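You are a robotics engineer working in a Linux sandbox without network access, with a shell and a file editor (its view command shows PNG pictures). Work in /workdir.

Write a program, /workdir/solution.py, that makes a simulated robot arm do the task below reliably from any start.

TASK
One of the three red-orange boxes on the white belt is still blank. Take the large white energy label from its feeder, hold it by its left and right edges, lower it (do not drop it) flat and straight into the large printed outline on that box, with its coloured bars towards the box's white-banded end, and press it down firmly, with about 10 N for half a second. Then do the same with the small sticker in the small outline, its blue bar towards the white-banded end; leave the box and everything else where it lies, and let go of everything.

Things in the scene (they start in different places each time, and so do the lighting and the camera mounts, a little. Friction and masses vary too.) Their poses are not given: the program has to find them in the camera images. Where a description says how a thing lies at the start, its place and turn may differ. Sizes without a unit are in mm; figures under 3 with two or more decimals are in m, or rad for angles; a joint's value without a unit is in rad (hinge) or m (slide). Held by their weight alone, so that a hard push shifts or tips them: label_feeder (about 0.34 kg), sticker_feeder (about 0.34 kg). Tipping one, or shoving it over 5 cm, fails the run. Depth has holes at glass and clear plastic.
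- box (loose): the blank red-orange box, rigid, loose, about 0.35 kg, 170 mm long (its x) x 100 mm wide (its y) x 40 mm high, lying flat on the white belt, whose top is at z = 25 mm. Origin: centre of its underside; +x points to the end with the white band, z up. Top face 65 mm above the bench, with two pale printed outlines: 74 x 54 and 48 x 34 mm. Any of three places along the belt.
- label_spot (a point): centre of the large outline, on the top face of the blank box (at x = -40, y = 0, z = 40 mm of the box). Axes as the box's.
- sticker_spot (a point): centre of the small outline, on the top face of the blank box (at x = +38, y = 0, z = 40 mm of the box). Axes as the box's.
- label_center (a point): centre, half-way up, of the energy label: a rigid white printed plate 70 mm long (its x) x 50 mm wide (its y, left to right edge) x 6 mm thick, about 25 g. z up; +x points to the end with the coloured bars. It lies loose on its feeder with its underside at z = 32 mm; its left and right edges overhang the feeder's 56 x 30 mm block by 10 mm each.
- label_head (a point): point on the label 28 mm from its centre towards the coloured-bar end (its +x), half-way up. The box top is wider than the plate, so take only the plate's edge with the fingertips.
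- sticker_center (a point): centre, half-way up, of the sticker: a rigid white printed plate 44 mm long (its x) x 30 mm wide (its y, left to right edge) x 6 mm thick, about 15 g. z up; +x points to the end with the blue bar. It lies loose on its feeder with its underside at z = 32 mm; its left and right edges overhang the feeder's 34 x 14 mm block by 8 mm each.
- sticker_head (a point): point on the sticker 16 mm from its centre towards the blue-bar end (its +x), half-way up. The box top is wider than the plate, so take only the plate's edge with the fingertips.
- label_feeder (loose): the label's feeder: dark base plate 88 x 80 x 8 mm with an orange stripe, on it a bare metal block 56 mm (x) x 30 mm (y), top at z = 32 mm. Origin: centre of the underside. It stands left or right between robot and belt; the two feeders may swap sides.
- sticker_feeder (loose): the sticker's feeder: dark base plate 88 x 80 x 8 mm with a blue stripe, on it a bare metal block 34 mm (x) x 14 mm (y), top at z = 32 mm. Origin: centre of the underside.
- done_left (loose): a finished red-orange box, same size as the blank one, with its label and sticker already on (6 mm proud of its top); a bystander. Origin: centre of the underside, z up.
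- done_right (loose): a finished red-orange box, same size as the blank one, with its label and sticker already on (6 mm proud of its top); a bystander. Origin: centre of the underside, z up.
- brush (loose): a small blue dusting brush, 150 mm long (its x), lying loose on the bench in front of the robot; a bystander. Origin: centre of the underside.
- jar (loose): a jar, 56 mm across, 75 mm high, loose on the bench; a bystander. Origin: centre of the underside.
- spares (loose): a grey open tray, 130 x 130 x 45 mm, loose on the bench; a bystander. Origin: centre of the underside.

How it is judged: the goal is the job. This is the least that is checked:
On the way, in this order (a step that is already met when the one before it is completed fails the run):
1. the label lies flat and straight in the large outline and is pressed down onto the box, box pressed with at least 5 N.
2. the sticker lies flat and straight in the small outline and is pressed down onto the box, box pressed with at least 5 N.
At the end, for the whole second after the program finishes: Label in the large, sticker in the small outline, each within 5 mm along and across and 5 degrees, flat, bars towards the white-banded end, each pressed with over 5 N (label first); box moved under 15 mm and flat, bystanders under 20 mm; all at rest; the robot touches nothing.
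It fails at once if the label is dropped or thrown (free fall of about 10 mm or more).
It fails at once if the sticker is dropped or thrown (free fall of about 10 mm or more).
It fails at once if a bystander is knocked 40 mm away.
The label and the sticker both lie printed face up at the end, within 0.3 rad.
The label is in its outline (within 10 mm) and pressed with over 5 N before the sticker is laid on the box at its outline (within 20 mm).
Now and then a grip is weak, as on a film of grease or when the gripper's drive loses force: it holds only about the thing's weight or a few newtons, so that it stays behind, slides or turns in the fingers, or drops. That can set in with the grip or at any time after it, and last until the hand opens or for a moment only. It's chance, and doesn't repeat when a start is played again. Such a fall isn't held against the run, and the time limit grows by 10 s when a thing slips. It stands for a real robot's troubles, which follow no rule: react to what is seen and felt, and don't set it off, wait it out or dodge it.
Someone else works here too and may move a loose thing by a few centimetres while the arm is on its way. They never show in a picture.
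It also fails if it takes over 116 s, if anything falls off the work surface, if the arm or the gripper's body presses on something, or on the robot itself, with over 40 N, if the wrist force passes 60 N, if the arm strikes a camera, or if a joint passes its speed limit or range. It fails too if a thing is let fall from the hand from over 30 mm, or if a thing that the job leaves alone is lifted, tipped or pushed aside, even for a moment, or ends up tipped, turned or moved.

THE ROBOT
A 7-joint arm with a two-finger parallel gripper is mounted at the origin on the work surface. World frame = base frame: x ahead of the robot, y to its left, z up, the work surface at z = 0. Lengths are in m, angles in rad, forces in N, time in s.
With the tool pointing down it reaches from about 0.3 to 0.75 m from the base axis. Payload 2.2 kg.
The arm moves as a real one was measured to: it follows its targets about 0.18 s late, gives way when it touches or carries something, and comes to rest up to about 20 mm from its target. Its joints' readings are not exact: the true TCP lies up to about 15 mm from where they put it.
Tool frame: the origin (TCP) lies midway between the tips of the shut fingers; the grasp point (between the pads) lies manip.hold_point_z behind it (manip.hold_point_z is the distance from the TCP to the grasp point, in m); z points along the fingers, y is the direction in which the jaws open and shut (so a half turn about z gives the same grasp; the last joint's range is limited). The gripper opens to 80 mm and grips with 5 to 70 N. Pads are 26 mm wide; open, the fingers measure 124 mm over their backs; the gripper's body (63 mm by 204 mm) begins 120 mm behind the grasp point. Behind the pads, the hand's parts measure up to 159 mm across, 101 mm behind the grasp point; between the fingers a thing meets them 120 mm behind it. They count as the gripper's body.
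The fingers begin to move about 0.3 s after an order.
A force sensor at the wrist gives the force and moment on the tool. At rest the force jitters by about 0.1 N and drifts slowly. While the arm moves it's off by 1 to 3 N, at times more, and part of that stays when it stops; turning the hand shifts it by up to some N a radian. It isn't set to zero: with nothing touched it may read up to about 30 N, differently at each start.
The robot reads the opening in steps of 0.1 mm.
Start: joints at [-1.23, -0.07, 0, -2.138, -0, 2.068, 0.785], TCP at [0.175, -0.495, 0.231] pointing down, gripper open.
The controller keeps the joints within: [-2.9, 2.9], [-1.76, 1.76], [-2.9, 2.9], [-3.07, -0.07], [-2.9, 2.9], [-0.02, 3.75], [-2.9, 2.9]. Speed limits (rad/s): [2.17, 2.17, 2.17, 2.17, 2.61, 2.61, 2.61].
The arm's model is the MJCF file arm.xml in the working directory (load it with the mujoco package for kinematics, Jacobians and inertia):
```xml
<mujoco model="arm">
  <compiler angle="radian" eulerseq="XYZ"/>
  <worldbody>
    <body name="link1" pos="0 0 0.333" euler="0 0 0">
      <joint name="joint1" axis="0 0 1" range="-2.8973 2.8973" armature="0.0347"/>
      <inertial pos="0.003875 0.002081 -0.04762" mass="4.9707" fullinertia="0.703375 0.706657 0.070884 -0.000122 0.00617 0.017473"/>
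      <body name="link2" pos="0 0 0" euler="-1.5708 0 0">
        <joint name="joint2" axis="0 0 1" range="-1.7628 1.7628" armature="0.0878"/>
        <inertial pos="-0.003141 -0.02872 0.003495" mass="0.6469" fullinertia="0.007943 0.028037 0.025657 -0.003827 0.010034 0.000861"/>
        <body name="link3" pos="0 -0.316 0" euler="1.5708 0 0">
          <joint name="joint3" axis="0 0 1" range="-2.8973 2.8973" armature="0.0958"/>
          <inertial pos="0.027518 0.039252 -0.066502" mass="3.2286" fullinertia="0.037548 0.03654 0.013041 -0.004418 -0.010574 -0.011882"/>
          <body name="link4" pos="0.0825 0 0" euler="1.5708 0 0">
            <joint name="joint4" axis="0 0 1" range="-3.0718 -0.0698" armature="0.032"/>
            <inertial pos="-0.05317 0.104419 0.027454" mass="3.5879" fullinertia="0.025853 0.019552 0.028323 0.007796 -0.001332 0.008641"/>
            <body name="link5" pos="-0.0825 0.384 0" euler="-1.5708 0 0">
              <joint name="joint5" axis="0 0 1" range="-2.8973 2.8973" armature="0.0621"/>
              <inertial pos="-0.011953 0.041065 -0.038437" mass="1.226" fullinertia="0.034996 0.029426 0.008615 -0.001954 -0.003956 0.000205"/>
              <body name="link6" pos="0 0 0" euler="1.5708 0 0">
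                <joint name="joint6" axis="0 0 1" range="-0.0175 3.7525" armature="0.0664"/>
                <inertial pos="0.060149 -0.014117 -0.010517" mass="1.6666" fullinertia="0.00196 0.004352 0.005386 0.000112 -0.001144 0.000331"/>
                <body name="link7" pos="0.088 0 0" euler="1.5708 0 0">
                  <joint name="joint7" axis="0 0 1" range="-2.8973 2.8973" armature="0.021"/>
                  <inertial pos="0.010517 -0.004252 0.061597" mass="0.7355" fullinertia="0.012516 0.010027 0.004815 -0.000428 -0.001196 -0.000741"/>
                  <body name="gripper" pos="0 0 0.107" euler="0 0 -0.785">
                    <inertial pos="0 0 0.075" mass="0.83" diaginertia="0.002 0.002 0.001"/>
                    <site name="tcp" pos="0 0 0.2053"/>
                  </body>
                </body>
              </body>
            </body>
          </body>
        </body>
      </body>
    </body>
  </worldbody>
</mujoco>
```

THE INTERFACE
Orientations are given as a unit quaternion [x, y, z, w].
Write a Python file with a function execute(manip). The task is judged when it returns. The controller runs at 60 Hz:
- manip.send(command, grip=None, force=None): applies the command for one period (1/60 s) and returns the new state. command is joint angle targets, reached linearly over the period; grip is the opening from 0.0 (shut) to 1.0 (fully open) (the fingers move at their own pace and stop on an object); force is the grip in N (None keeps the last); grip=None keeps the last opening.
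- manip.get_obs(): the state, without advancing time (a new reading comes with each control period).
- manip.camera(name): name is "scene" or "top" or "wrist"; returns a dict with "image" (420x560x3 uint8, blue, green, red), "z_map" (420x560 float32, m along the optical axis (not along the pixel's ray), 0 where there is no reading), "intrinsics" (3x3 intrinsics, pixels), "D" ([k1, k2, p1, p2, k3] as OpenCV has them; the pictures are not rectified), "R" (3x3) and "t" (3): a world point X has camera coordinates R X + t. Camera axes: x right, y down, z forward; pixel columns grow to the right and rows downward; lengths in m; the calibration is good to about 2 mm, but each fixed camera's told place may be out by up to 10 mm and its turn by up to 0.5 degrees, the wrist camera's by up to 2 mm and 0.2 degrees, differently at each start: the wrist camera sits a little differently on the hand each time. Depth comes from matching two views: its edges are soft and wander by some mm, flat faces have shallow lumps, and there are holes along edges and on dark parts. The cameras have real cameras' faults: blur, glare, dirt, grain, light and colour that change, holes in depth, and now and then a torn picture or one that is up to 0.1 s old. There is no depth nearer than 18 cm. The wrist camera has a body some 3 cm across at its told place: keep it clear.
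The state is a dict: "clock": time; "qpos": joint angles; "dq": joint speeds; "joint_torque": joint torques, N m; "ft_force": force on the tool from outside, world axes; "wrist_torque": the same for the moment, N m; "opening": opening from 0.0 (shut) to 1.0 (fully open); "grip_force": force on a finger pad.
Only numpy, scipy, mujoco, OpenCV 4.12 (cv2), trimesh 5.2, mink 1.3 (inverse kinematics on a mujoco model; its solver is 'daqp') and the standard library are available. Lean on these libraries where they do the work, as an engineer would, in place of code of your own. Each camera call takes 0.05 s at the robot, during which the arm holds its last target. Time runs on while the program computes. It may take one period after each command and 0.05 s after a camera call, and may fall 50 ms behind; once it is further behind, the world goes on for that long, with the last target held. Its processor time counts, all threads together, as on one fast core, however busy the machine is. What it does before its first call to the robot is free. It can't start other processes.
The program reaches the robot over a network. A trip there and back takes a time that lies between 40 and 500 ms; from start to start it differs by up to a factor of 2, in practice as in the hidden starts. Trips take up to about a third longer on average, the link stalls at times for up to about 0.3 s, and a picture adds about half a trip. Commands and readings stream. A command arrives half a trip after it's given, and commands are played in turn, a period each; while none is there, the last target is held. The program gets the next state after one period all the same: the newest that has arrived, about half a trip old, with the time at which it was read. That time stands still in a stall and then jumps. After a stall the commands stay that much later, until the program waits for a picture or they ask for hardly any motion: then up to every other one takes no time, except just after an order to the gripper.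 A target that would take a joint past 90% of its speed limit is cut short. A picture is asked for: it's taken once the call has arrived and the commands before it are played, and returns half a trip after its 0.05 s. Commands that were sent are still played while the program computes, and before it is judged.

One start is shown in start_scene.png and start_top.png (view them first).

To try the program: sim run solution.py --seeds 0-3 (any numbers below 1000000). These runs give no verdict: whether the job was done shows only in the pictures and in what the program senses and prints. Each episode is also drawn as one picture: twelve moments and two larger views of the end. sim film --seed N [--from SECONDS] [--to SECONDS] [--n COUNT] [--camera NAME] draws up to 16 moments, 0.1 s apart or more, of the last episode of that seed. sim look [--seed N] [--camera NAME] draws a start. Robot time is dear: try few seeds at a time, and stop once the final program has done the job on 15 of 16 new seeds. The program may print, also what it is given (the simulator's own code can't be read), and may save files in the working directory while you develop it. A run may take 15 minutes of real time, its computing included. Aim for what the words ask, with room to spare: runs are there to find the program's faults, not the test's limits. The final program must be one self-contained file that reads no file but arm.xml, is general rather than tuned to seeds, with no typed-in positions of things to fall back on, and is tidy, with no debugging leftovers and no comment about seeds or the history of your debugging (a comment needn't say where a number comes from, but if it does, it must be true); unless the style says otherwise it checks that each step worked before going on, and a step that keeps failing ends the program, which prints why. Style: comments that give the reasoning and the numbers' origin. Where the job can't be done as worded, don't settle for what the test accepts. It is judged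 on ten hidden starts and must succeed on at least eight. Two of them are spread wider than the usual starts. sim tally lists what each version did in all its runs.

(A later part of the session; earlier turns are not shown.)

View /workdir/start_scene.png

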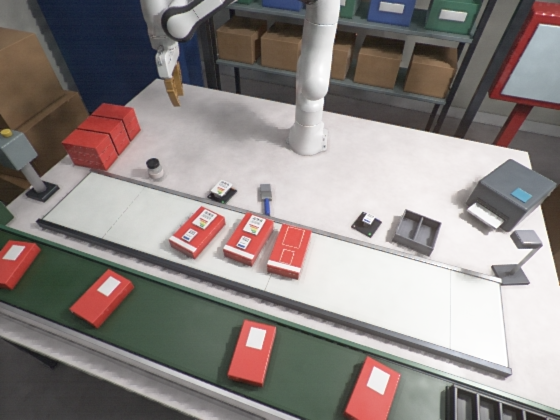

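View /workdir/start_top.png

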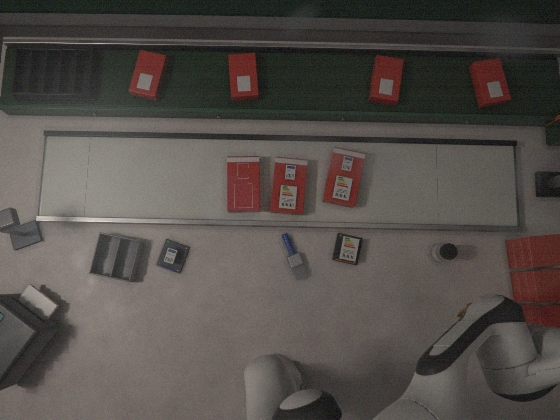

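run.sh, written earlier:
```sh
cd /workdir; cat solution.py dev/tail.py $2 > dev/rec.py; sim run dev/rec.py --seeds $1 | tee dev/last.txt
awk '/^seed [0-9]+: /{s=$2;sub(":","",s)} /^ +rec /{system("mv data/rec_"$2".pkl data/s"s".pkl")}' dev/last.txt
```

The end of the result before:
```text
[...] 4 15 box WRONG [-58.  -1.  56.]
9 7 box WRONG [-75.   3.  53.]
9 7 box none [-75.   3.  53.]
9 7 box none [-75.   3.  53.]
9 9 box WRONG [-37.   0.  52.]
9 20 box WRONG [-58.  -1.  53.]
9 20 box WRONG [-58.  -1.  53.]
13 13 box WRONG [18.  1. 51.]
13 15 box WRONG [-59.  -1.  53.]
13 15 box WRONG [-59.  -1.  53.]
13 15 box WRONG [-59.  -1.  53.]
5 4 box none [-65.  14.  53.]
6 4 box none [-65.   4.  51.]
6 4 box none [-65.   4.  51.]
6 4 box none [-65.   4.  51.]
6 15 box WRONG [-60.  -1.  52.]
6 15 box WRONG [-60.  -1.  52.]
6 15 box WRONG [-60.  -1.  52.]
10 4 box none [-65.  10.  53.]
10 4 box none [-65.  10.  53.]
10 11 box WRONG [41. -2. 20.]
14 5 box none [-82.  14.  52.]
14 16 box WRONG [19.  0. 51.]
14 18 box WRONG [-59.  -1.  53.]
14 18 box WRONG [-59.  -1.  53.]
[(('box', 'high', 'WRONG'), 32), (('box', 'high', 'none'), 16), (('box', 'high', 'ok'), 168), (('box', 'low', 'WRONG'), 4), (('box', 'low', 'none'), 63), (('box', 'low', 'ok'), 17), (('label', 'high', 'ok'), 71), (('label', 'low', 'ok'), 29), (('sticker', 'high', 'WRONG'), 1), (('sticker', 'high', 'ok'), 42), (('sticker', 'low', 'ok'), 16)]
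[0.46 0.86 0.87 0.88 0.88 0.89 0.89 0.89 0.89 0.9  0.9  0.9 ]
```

```bash
cd /workdir; PYTHONPATH=dev python - <<'E'
from ed import *
between("    Hidden pixels are filled","def peaks",'''    Only valid pixels count, a mask that cv2.matchTemplate cannot put on the picture. floor is a
    contrast under which a patch counts as blank, lest mere noise correlate well.
    """
    weight = valid.astype(np.float32)
    image = image * weight
    side = int(np.hypot(*template.shape)) + 1 | 1
    centre = (np.array(template.shape[::-1]) - 1) / 2
    scores = []
    for yaw in yaws:
        turn = cv2.getRotationMatrix2D(tuple(centre), -np.degrees(yaw), 1)
        turn[:, 2] += side // 2 - centre
        one, t, tt = (cv2.warpAffine(template ** power, turn, (side, side)) for power in range(3))
        count = np.maximum(cv2.filter2D(weight, -1, one), 1)
        mean_i, mean_t, mean_ii, mean_tt, mean_it = (
            cv2.filter2D(a, -1, b) / count
            for a, b in ((image, one), (weight, t), (image ** 2, one), (weight, tt), (image, t)))
        spread = (np.abs(mean_ii - mean_i ** 2) + floor ** 2) * (np.abs(mean_tt - mean_t ** 2) + 1e-8)
        trust = np.minimum(count / (0.4 * template.size), 1)  # A small corner matches anywhere.
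        scores.append(trust * (mean_it - mean_i * mean_t) / np.sqrt(spread))
    return np.array(scores)


''')
E
sed -i 's/np.round(h\[:3,3\]\*1e3))/np.round(h[:3,3]*1e3),np.round(relative(T,G)[:2,3]*1e3),"" if U is None else np.round(relative(T,U)[:3,2:].T*1e3,1).tolist())/' dev/t5.py
OMP_NUM_THREADS=1 python dev/t5.py 2 3 4 5 6 7 8 9 10 11 12 13 14
```

```text
2 14 box WRONG [18.  1. 52.] [ 34. -22.] [[-4.0, -1.2, 1000.0], [20.8, -0.0, 0.1]]
2 16 box WRONG [-58.  -1.  54.] [-28.   0.] [[0.0, 0.1, 1000.0], [-20.4, 0.0, 0.0]]
2 16 box WRONG [-58.  -1.  54.] [-10. -43.] [[0.0, 0.1, 1000.0], [-20.4, 0.0, 0.0]]
2 16 box WRONG [-58.  -1.  54.] [-3. 23.] [[0.0, 0.1, 1000.0], [-20.4, 0.0, 0.0]]
7 15 box WRONG [-59.  -1.  52.] [-15.  25.] [[0.2, 0.0, 1000.0], [-20.1, 0.0, 0.0]]
11 8 sticker WRONG [-31.  11.  84.] [ -4. -33.] [[-2.4, 2.1, 1000.0], [0.0, -0.6, -0.0]]
11 11 box WRONG [40.  1. 20.] [27.  6.] [[0.0, -0.6, 1000.0], [21.0, -0.3, 0.3]]
11 15 box WRONG [-59.  -1.  55.] [ 2. 39.] [[0.3, -0.2, 1000.0], [-20.4, -0.0, -0.0]]
11 15 box WRONG [-59.  -1.  55.] [ -2. -24.] [[0.3, -0.2, 1000.0], [-20.4, -0.0, -0.0]]
4 15 box WRONG [-58.  -1.  56.] [-33.   0.] [[0.3, 0.1, 1000.0], [-20.9, -0.0, -0.0]]
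4 15 box WRONG [-58.  -1.  56.] [ 38. -18.] [[0.2, 0.1, 1000.0], [-20.9, -0.0, -0.0]]
4 15 box WRONG [-58.  -1.  56.] [-27. -37.] [[0.2, 0.1, 1000.0], [-20.9, -0.0, -0.0]]
9 7 box WRONG [-75.   3.  53.] [-33.  -0.] [[0.5, 0.1, 1000.0], [-16.2, -0.0, 0.0]]
9 7 box WRONG [-75.   3.  53.] [ -2. -12.] [[0.6, 0.1, 1000.0], [-16.2, -0.0, -0.0]]
9 7 box WRONG [-75.   3.  53.] [16.  6.] [[0.6, 0.1, 1000.0], [-16.2, -0.0, -0.0]]
9 20 box WRONG [-58.  -1.  53.] [15.  0.] [[0.5, 0.0, 1000.0], [-20.3, -0.0, 0.0]]
9 20 box WRONG [-58.  -1.  53.] [-11. -27.] [[0.5, 0.0, 1000.0], [-20.3, -0.0, 0.0]]
12 15 box WRONG [-59.  -1.  51.] [19.  0.] [[0.1, 0.0, 1000.0], [-19.2, 0.0, 0.0]]
3 16 box WRONG [20.  1. 49.] [21. -0.] [[-4.6, -1.3, 1000.0], [19.9, -0.0, 0.1]]
3 18 box WRONG [-56.  -0.  51.] [ 30. -29.] [[0.2, 0.1, 1000.0], [-20.1, 0.1, 0.0]]
3 18 box WRONG [-56.  -0.  51.] [-37. -16.] [[0.3, 0.1, 1000.0], [-20.0, 0.1, 0.0]]
8 11 box WRONG [40. -1. 18.] [39. -0.] [[-0.0, 0.1, 1000.0], [21.0, -0.3, 0.3]]
8 11 box WRONG [40. -1. 18.] [18. -9.] [[0.0, -0.0, 1000.0], [21.2, -0.2, 0.3]]
8 16 box WRONG [21.  0. 51.] [ 20. -13.] [[-4.2, -0.9, 1000.0], [21.1, 0.0, 0.1]]
8 16 box WRONG [21.  0. 51.] [ -5. -15.] [[63.3, 12.8, 997.9], [0.4, 0.1, 2.1]]
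8 23 box WRONG [-60.  -1.  53.] [33. -0.] [[0.1, 0.2, 1000.0], [-20.1, -0.0, 0.0]]
8 23 box WRONG [-60.  -1.  53.] [-23.  10.] [[0.1, 0.2, 1000.0], [-20.2, -0.0, 0.0]]
13 13 box WRONG [18.  1. 51.] [18.  7.] [[-4.4, -0.6, 1000.0], [20.3, 0.0, 0.1]]
13 15 box WRONG [-59.  -1.  53.] [-20.  -0.] [[-0.1, -0.4, 1000.0], [-20.3, 0.0, -0.0]]
13 15 box WRONG [-59.  -1.  53.] [-10. -29.] [[-0.0, -0.3, 1000.0], [-20.3, 0.0, 0.0]]
13 15 box WRONG [-59.  -1.  53.] [39. -0.] [[-0.0, -0.2, 1000.0], [-20.3, 0.0, 0.0]]
6 15 box WRONG [-60.  -1.  52.] [30. -0.] [[0.2, -0.0, 1000.0], [-19.8, 0.0, 0.0]]
6 15 box WRONG [-60.  -1.  52.] [-29.  43.] [[0.1, -0.1, 1000.0], [-19.8, 0.0, 0.0]]
6 15 box WRONG [-60.  -1.  52.] [-49. -12.] [[0.1, -0.0, 1000.0], [-19.8, 0.0, 0.0]]
10 11 box WRONG [41. -2. 20.] [29.  0.] [[0.0, -1.1, 1000.0], [21.4, -0.1, 0.3]]
14 16 box WRONG [19.  0. 51.] [19. -0.] [[-4.8, -1.4, 1000.0], [20.6, -0.0, 0.1]]
14 18 box WRONG [-59.  -1.  53.] [-19.   0.] [[-0.2, 0.3, 1000.0], [-20.2, -0.1, -0.0]]
14 18 box WRONG [-59.  -1.  53.] [42. 35.] [[0.0, 0.2, 1000.0], [-20.2, -0.1, -0.0]]
[(('box', 'high', 'WRONG'), 33), (('box', 'high', 'ok'), 183), (('box', 'low', 'WRONG'), 4), (('box', 'low', 'none'), 63), (('box', 'low', 'ok'), 17), (('label', 'high', 'ok'), 71), (('label', 'low', 'ok'), 29), (('sticker', 'high', 'WRONG'), 1), (('sticker', 'high', 'ok'), 42), (('sticker', 'low', 'ok'), 16)]
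[0.46 0.86 0.87 0.88 0.88 0.89 0.89 0.89 0.89 0.9  0.9  0.9 ]
```

```bash
cd /workdir; PYTHONPATH=dev python - <<'E'
from ed import *
rep('''    field = (x > -0.083) & (x < 0.064) & (np.abs(y) < 0.047)
''','''    # The side strips always count, or the band itself could be explained away as a plate.
    field = (x > -0.083) & (x < 0.064) & (np.abs(y) < SIDE_STRIP)
''')
rep('''        points = points[points[:, 0] < 0.062]  # Drops the holes, and a box's band, which stands proud.
''','''        points = points[np.isfinite(points[:, 2])]
        if thing.name == "box":  # Its band, from 65 mm on, and any plates stand proud.
            points = points[(points[:, 0] < 0.062) & (np.abs(points[:, 1]) > SIDE_STRIP)]
''')
rep('''outline(38, 48, 34), None)
''','''outline(38, 48, 34), None)
SIDE_STRIP = 0.029  # Further than this from its middle line, a box is clear of the large outline.
''')
between('''        T = view.track(BOX, self.box)''','''        return T is not None''','''        T = view.track(BOX, self.box) if self.box_seen else None
        if T is None:
            # With its outlines covered, the box looks much the same turned end for end. So its
            # direction is settled at first sight, while it is bare.
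            T = view.find(box_with(self.placed), self.box, SEARCH_RADIUS, 1.0 if self.box_seen else np.pi)
        if T is not None:
            self.box, self.box_seen = T, True
''')
rep('''        self.done_boxes = []
''','''        self.box_seen = False    # Whether that pose comes from the wrist camera.
        self.done_boxes = []
''')
rep("self.cross_line_match(T) > 0.6","self.cross_line_match(T) > 0.68")
E
sed -i 's/else:J.box=pose/else:J.box_seen=i>5;J.box=pose/' dev/t5.py
OMP_NUM_THREADS=1 python dev/t5.py 2 3 4 5 6 7 8 9 10 11 12 13 14
cat > dev/t6.py <<'E'
import sys;sys.path.insert(0,'.')
from solution import *
import pickle,glob,time
from multiprocessing import Pool
def one(a):
    f,cam=a;c=pickle.load(open(f,'rb'))[cam];v=View(c);t=time.process_time();b,l,s=survey(v);im=c['image'].copy()
    cv2.putText(im,'%.1fs'%(time.process_time()-t),(95,300),0,.5,(0,0,0))
    for T,col in [(l[0],(0,160,255)),(s[0],(255,0,0))]+[(x,(0,255,0) if i==0 else (0,0,0)) for i,x in enumerate(b)]:
        p=cv2.projectPoints(transform(T,np.array([[0,0,0],[.09,0,0.]])),cv2.Rodrigues(v.R)[0],v.t,v.K,v.D)[0][:,0].astype(int)
        cv2.arrowedLine(im,tuple(p[0]),tuple(p[1]),col,2)
    return im[125:305,90:470]
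F=sorted(glob.glob('data/start*'));ims=Pool(4).map(one,[(f,'top') for f in F]+[(f,'scene') for f in F[:13]])
cv2.imwrite('pics/top.png',np.vstack([np.hstack(ims[k:k+5]) for k in range(0,len(ims),5)]))
E
OMP_NUM_THREADS=1 python dev/t6.py
```

View /workdir/pics/top.png

```text
11 8 sticker WRONG [-31.  11.  84.] [ -4. -33.] [[-2.4, 2.1, 1000.0], [0.0, -0.6, -0.0]]
9 7 box WRONG [-75.   3.  53.] [-33.  -0.] [[0.5, -0.1, 1000.0], [-16.2, -0.0, 0.0]]
9 7 box WRONG [-75.   3.  53.] [ -2. -12.] [[0.5, -0.1, 1000.0], [-16.2, -0.0, 0.0]]
9 7 box WRONG [-75.   3.  53.] [16.  6.] [[0.5, -0.1, 1000.0], [-16.2, -0.0, -0.0]]
[(('box', 'high', 'WRONG'), 3), (('box', 'high', 'ok'), 213), (('box', 'low', 'none'), 67), (('box', 'low', 'ok'), 17), (('label', 'high', 'ok'), 71), (('label', 'low', 'ok'), 29), (('sticker', 'high', 'WRONG'), 1), (('sticker', 'high', 'ok'), 42), (('sticker', 'low', 'ok'), 16)]
[0.35 0.86 0.87 0.88 0.88 0.89 0.89 0.89 0.89 0.9  0.9  0.9 ]
```

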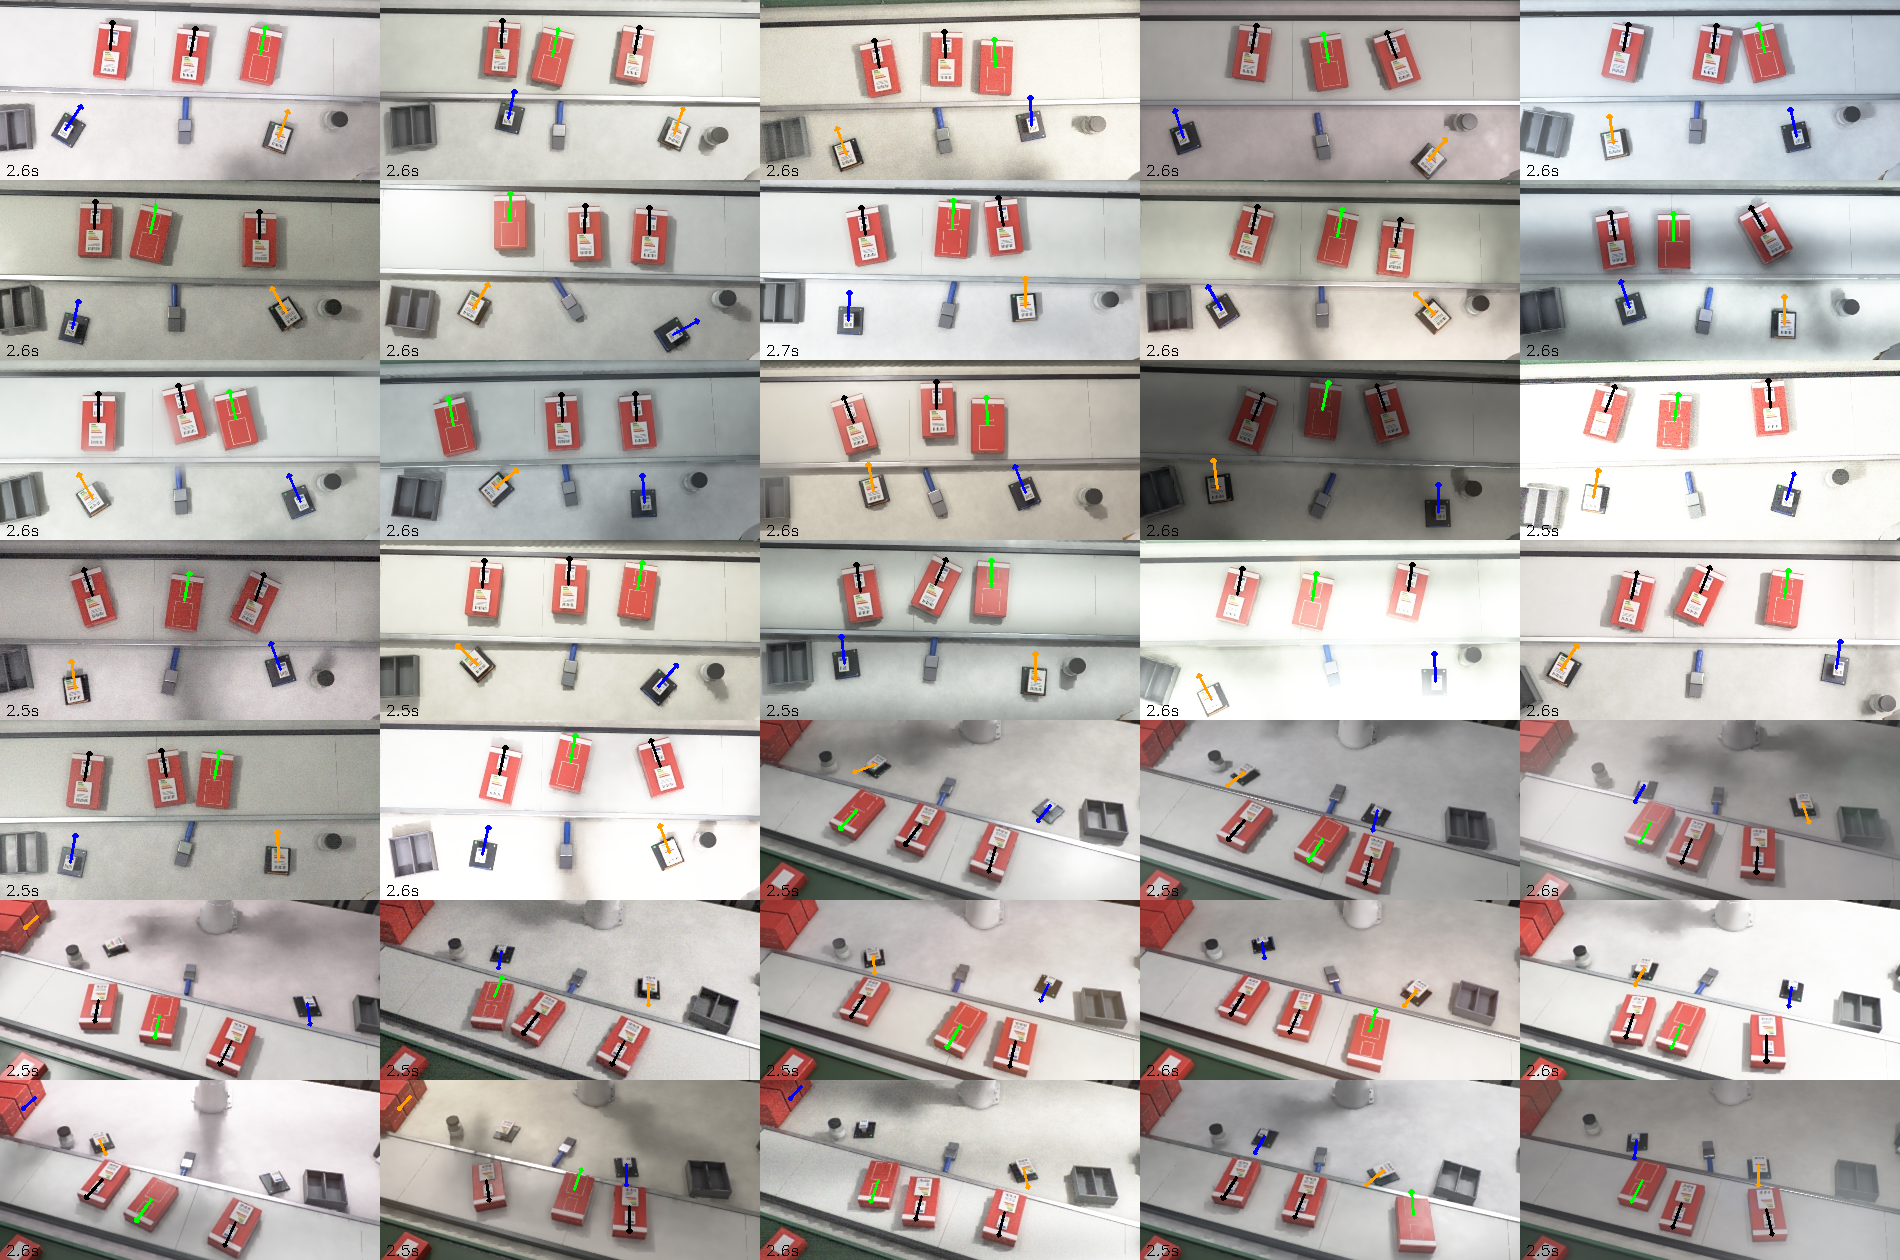

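```bash
cd /workdir; PYTHONPATH=dev python - <<'E'
from ed import *
rep('''for camera in ("top", "top", "scene"):''','for _ in range(4):');rep("survey(self.arm.camera(camera))",'survey(self.arm.camera("top"))')
rep("the fixed cameras do not show","the top camera does not show");rep("The fixed cameras only say","The top camera only says")
rep('"""Rough poses from a fixed camera: candidates for each thing, best first, and the done boxes."""','"""Rough poses from above: the boxes (blank one first), labels and stickers (likeliest first)."""')
rep("lead[2, 3] + 0.075","lead[2, 3] + 0.06")
between("        if np.linalg.norm(relative(self.box, T)[:2, 3]) > 0.10","        for _ in range(3):",'''        if np.linalg.norm(relative(self.box @ pose(plate.spot), T)[:3, 3]) > SEARCH_RADIUS:
            return T, False
''')
rep('''        raise StepFailed(f"could not see the {plate.name} and the box together")
''','''        return T, False  # The box does not show beside it, so it has to be laid afresh.
''')
rep('''                if in_place:
                    self.press''','''                if self.arm.clock > LAST_START:
                    raise GiveUp(f"no time is left for another try with the {plate.name}")
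                if in_place:
                    self.press''')
rep("ACCEPT_TURN = np.radians(3)\n","ACCEPT_TURN = np.radians(3)\nLAST_START = 112.0      # Later, a new try won't fit into 116 s, even with the 10 s added for a slip.\n")
E
cat > dev/inj.py <<'E'
_init=Spy.__init__
def init(s,m):
    _init(s,m);st={0:0,1:0}
    def send(q,g,f):
        o=m.get_obs();k=int(o['opening']<.45)
        for j in st:
            if (j==k and o['grip_force']>15) or st[j]:st[j]+=1
        return m.send(q,.75 if any(105<n<120 for n in st.values()) else g,f)
    s.send=send
Spy.__init__=init
CUT=113
E
bash dev/run.sh 15-17 dev/inj.py | grep -v -e ' rec '
```

```text
seed 15: ran (82.39 s, 19.62 s of it while the program computed)
  peaks (forces smoothed over 0.04 s; joint_speed as a share of its limit): {'wrist_N': 10.1, 'joint_speed': 0.41}
  printed:
    [ 12.4 s] fingertips calibrated: -1.8 mm
    [ 18.2 s] label gripped, 3.9 mm down its edges
    [ 21.6 s] the label slipped out of the fingers; trying again
    [ 30.7 s] label gripped, 3.7 mm down its edges
    [ 39.4 s] label pressed with 10.1 N, fingertips 2.1 mm over the box
    [ 43.2 s] label lies [ 0.7 -0.5  0. ] mm and -0.3 degrees from its place
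    [ 52.5 s] sticker gripped, 3.6 mm down its edges
    [ 55.4 s] the sticker slipped out of the fingers; trying again
    [ 77.5 s] giving up: the sticker is nowhere to be seen lying face up
seed 16: ran (107.02 s, 25.46 s of it while the program computed)
  peaks (forces smoothed over 0.04 s; joint_speed as a share of its limit): {'wrist_N': 10.02, 'joint_speed': 0.62}
  printed:
    [ 13.6 s] fingertips calibrated: -0.4 mm
    [ 19.5 s] label gripped, 4.0 mm down its edges
    [ 23.0 s] the label slipped out of the fingers; trying again
    [ 44.3 s] the hand stopped [ 2.1 -0.9 -4.8] mm off the grasp; trying again
    [ 53.9 s] label gripped, 3.6 mm down its edges
    [ 62.9 s] label pressed with 10.1 N, fingertips 2.2 mm over the box
    [ 66.9 s] label lies [-0.7 -0.3  0.2] mm and 0.4 degrees from its place
    [ 77.0 s] sticker gripped, 3.9 mm down its edges
    [ 79.9 s] the sticker slipped out of the fingers; trying again
    [101.6 s] giving up: the sticker is nowhere to be seen lying face up
seed 17: ran (75.01 s, 9.01 s of it while the program computed)
  peaks (forces smoothed over 0.04 s; joint_speed as a share of its limit): {'wrist_N': 4.67, 'joint_speed': 0.53}
  printed:
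    [ 12.7 s] fingertips calibrated: -2.4 mm
    [ 18.7 s] label gripped, 3.8 mm down its edges
    [ 21.8 s] the label slipped out of the fingers; trying again
    [ 33.2 s] label gripped, 4.4 mm down its edges
    [ 42.7 s] could not line up over the box; trying again
    [ 52.0 s] label lies [60.3 -0.5  0.2] mm and -179.9 degrees from its place
    [ 58.3 s] label gripped, 3.8 mm down its edges
    [ 72.5 s] the hand cannot reach [ 0.611 -0.018  0.175]; trying again
    [ 73.2 s] giving up: the hand cannot reach [ 0.599 -0.018 -0.01 ]
seed 15 drawn, picture: /workdir/pics/film_51_15.png
seed 16 drawn, picture: /workdir/pics/film_51_16.png
seed 17 drawn, picture: /workdir/pics/film_51_17.png
3 run
```

```bash
cd /workdir; cat > dev/frames.py <<'E'
import pickle,sys,cv2,numpy as np
ims=[]
for a in sys.argv[1:]:
    sd,t0,t1=a.split(':');P=pickle.load(open('data/s%s.pkl'%sd,'rb'))['P']
    for i,(n,c,o) in enumerate(P):
        if float(t0)<o['clock']<float(t1):
            im=c['image'].copy();cv2.putText(im,'s%s #%d %.1f'%(sd,i,o['clock']),(5,20),0,.7,(255,0,255),2);ims.append(cv2.resize(im,(480,360)))
ims+=[ims[0]*0]*(-len(ims)%4);cv2.imwrite('pics/c.png',np.vstack([np.hstack(ims[k:k+4]) for k in range(0,len(ims),4)]))
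E
python dev/frames.py 15:55:66 16:23:52 16:80:90 17:22:43; for s in 15 16 17; do echo $s; python dev/show.py $s | grep -v -E ' 0\.[0-7][0-9] None' | cut -c1-130; done
```

View /workdir/pics/c.png

```text
15
1 5.3 label 0.97 [ 365.8 -358.2   46.9] -23.81 [-7.5 25. ] hand [-35.8  14.6  80.3] 3.82
2 8.3 label 0.97 [ 367.4 -355.9   45.9] -23.40 [-8.7 24.1] hand [-1.1 -2.7 18. ] -0.42
3 15.1 label 0.96 [ 368.8 -357.2   46. ] -23.46 [-9.6 19.7] hand [-1.8  0.8 16.1] 0.06
4 24.3 label 0.98 [ 416.3 -288.1   15.1] -8.27 [-23.4  19.1] hand [ 40.3  74.  109.8] -9.94
5 27.5 label 0.96 [ 416.2 -287.1   13.7] -7.67 [-12.2  20.5] hand [ 0.3 -1.3 17.9] -0.60
6 34.3 label 0.93 [559.8  55.9 129. ] -9.91 [1.3 0.5] hand [ 0.1 -1.5 -5.5] -0.08
6 34.3 box 0.98 [607.3  39.6  74.8] -14.15 [-25.1  12.4] hand [-48.5   2.4  50.1] 4.17
7 36.2 label 0.94 [567.5  49.7  94.9] -13.96 [-23.6  13.4] hand [ 0.1 -1.5 -5.5] -0.16
7 36.2 box 0.99 [607.   40.9  74.6] -14.12 [-25.3   9.5] hand [-39.7  -2.8  15.9] -0.00
8 42.6 label 0.97 [569.4  48.8  80.3] -14.41 [-26.7   8.5] hand [-19.6   1.5  59.1] 0.32
9 43.2 label 0.97 [569.4  48.8  80.3] -14.44 [-26.8   8.5] hand [-19.6   1.5  59.1] 0.34
9 43.2 box 0.98 [607.8  39.6  75.3] -14.17 [-25.1  11.3] hand [-59.    0.9  65.1] 0.08
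10 45.4 sticker 0.97 [415.  181.4  46.6] -12.42 [-34.4 -11.5] hand [-34.3  -1.1  80.1] 2.35
11 48.5 sticker 0.95 [413.4 183.1  45.5] -11.59 [-31.9 -13.6] hand [ 2.3 -1.5 18.4] -0.83
12 57.6 sticker 0.84 None
12 57.6 sticker 0.84 None
12 57.6 sticker 0.81 None
13 59.6 sticker 0.80 None
13 59.6 sticker 0.80 None
13 59.6 sticker 0.80 None
13 59.6 sticker 0.80 None
14 65.0 sticker 0.83 None
14 65.0 sticker 0.83 None
14 65.0 sticker 0.83 None
14 65.0 sticker 0.84 None
15 70.3 sticker 0.82 None
15 70.3 sticker 0.81 None
15 70.3 sticker 0.82 None
16 72.3 sticker 0.84 None
16 72.3 sticker 0.83 None
16 72.3 sticker 0.83 None
16 72.3 sticker 0.82 None
16 72.3 sticker 0.83 None
17 77.5 sticker 0.83 None
17 77.5 sticker 0.81 None
17 77.5 sticker 0.82 None
17 77.5 sticker 0.80 None
17 77.5 sticker 0.83 None
17 77.5 sticker 0.83 None
17 77.5 sticker 0.80 None
17 77.5 sticker 0.80 None
[[-4. 38.  0. 12.  8.  7. -1.]
 [ 0.  0.  0.  0.  0.  0.  0.]
 [12. 18.  0.  7.  6.  5. -1.]]
16
1 6.7 label 0.97 [330.7 319.8  44.9] 17.87 [-27.4  -5.7] hand [-38.9 -11.1  82.1] 2.15
2 9.8 label 0.96 [328.3 321.2  44. ] 18.00 [-25.3 -11.1] hand [ 2.6 -2.3 17.5] -0.12
3 16.4 label 0.97 [329.  321.8  44.1] 17.80 [-27.1  -9.5] hand [-0.6 -0.3 16.2] 0.21
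5 28.0 label 0.94 [561.8 192.5  80.5] 9.04 [-29.2   3.8] hand [-112.3    3.2  102.5] 2.07
5 28.0 label 0.98 None
5 28.0 label 0.98 None
5 28.0 label 0.94 [561.8 192.5  80.5] 9.06 [-29.2   3.7] hand [-112.3    3.3  102.5] 2.05
5 28.0 label 0.94 [561.8 192.5  80.5] 9.04 [-29.2   3.5] hand [-112.3    3.2  102.5] 2.07
5 28.0 label 0.98 None
6 34.2 label 0.97 [393.1 256.8  12.5] 8.60 [-24.2   7.9] hand [-65.  -93.1 168.2] 2.52
7 37.8 label 0.95 [386.8 263.3  11.8] 9.12 [-27.2  -6.8] hand [ 6.1 -6.6 16.7] -0.53
8 39.4 label 0.97 [386.5 263.4  11.9] 9.14 [-26.2  -9.7] hand [ 1.5  0.5 15.5] -0.04
9 46.9 label 0.96 [389.4 261.6  12.6] 8.82 [-25.8   0.1] hand [-21.6   0.3 111.9] 0.32
10 50.0 label 0.95 [386.7 263.2  11.9] 8.85 [-26.1  -7. ] hand [ 2.6 -2.2 15. ] -0.06
11 57.7 label 0.92 [ 538.7 -167.9  126.7] 0.27 [-0.3 -0.8] hand [ 1.2  0.2 -3.9] -0.23
11 57.7 box 0.98 [ 589.9 -170.3   72.8] -5.35 [-18.7  24.7] hand [-48.8  -3.3  51. ] 5.42
12 59.7 label 0.95 [ 547.7 -164.2   92.4] -4.98 [-17.  24.] hand [ 1.3  0.1 -3.9] -0.37
12 59.7 box 0.98 [ 589.9 -168.2   73. ] -5.36 [-20.1  22.1] hand [-40.6  -0.3  16.4] 0.00
13 66.3 label 0.97 [ 549.7 -166.5   78.5] -5.26 [-17.1  22.9] hand [-19.2   1.3  59.5] -0.10
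14 66.9 label 0.96 [ 549.8 -166.4   78.5] -5.09 [-18.4  23.2] hand [-19.2   1.3  59.6] -0.27
14 66.9 box 0.99 [ 590.4 -170.2   73.2] -5.47 [-20.1  23.5] hand [-59.8   0.8  65.8] 0.12
15 69.2 sticker 0.96 [ 404.8 -282.    44.4] 9.23 [-17.3  33.3] hand [-33.4   5.5  81.9] 0.80
16 72.4 sticker 0.97 [ 405.7 -278.7   44.4] 9.40 [-16.5  25.5] hand [-1.5 -2.7 17.3] -0.18
17 82.0 sticker 0.82 None
18 84.0 sticker 0.80 None
18 84.0 sticker 0.83 None
18 84.0 sticker 0.85 None
19 89.1 sticker 0.83 None
19 89.1 sticker 0.83 None
19 89.1 sticker 0.83 None
19 89.1 sticker 0.83 None
19 89.1 sticker 0.83 None
19 89.1 sticker 0.83 None
19 89.1 sticker 0.80 None
20 94.5 sticker 0.83 None
21 96.5 sticker 0.92 None
21 96.5 sticker 0.86 None
21 96.5 sticker 0.85 None
21 96.5 sticker 0.85 None
21 96.5 sticker 0.92 None
21 96.5 sticker 0.86 None
21 96.5 sticker 0.81 None
21 96.5 sticker 0.92 None
21 96.5 sticker 0.86 None
21 96.5 sticker 0.85 None
21 96.5 sticker 0.92 None
22 101.6 sticker 0.82 None
22 101.6 sticker 0.82 None
[[11. 61.  0. 14. -1.  3.  0.]
 [ 0.  0.  0.  0.  0.  0.  0.]
 [-4. 36.  0.  8. -6. -1. -2.]]
17
1 5.6 label 0.97 [ 393.6 -259.5   47.6] 5.68 [-13.8  24.5] hand [-37.1  26.   80.1] -5.66
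2 8.7 label 0.96 [ 394.9 -256.3   46.2] 5.93 [-15.5  24.5] hand [-1.8 -2.9 18.7] -0.28
3 15.5 label 0.96 [ 395.7 -256.7   46.2] 6.02 [-15.8  22.7] hand [-0.8  0.6 16.1] -0.09
5 26.5 label 0.97 [ 601.9 -191.3   83.8] 6.41 [-18.7  18.9] hand [-93.3  70.9  98.8] -4.05
6 29.9 label 0.97 [ 602.7 -187.5   80.7] 6.61 [-22.1  24.5] hand [-0.5 -3.7 18.3] -0.19
7 36.2 label 0.92 [574.   -9.5 123.7] -0.30 [11.3  2. ] hand [-1.2  0.3 -6.8] 0.20
8 38.4 label 0.94 [570.1  -7.  151.8] -0.17 [10.1 -0.8] hand [-1.2  0.3 -6.8] 0.19
9 40.5 label 0.93 [573.4  -8.  177. ] -0.14 [5.7 0.7] hand [-1.2  0.3 -6.8] 0.16
10 42.7 label 0.93 [573.9  -7.8 202. ] -0.16 [ 3.8 -0.2] hand [-1.2  0.3 -6.8] 0.16
11 51.3 label 0.96 [580.6 -18.   80.8] 1.18 [-27.1  12.2] hand [-13.3   9.9  47.6] -1.16
12 52.0 label 0.96 [580.6 -18.   80.8] 1.20 [-25.3  13.1] hand [-13.4   9.8  47.6] -1.17
12 52.0 box 0.86 [601.1 -18.2  75.1] -178.89 [-25.3  18.6] hand [ 33.8 -10.   53.8] 178.92
13 55.1 label 0.96 [580.4 -16.7  80.2] 1.12 [-27.2  16.1] hand [ 3.1 -1.6 17.1] 0.07
14 64.5 label 0.92 None
14 64.5 box 0.99 [598.1 -19.1 108.2] -178.54 [-212.8   16.5] hand [-37.5   0.1   0.6] -0.02
15 66.0 label 0.93 [627.  -17.5 130.3] -179.17 [-197.2   15. ] hand [ 0.6  0.3 -6.2] 0.54
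15 66.0 box 0.99 [593.  -18.8 109.5] -178.43 [-374.4    9.8] hand [-37.6   0.    0.6] 0.03
16 67.6 label 0.92 [618.3 -17.5 138.8] -178.62 [-363.2    9.4] hand [ 0.6  0.2 -6.2] 0.11
16 67.6 box 0.99 [588.3 -18.6 112.7] -178.26 [-522.7    4.4] hand [-37.6   0.1   0.5] -0.02
17 69.2 label 0.94 [607.3 -17.1 147.7] -178.38 [-511.3    3.1] hand [ 0.5  0.2 -6.2] -0.00
17 69.2 box 0.98 [580.6 -18.  118.4] -178.18 [-618.1   -2.7] hand [-37.8   0.3   0.4] -0.05
18 70.7 label 0.94 [610.  -17.4 150.2] -178.40 [-509.8    2.9] hand [ 0.5  0.2 -6.2] -0.02
18 70.7 box 0.99 [583.7 -18.3 120.6] -178.14 [-627.8   -2.2] hand [-37.7   0.3   0.5] -0.10
19 72.5 label 0.94 [596.8 -17.7 156.2] -178.85 [-614.9    0.2] hand [ 0.3  0.3 -6.2] 0.40
19 72.5 box 0.98 [574.3 -18.6 123.7] -177.94 [-718.3   -4.6] hand [-37.8   0.4   0.4] -0.15
[[ -1. -80.   0.  68.  12.  40.  -5.]
 [  0.   0.   0.   0.   0.   0.   0.]
 [-15. -80.   0.  68.  -7.  40.  -7.]]
```

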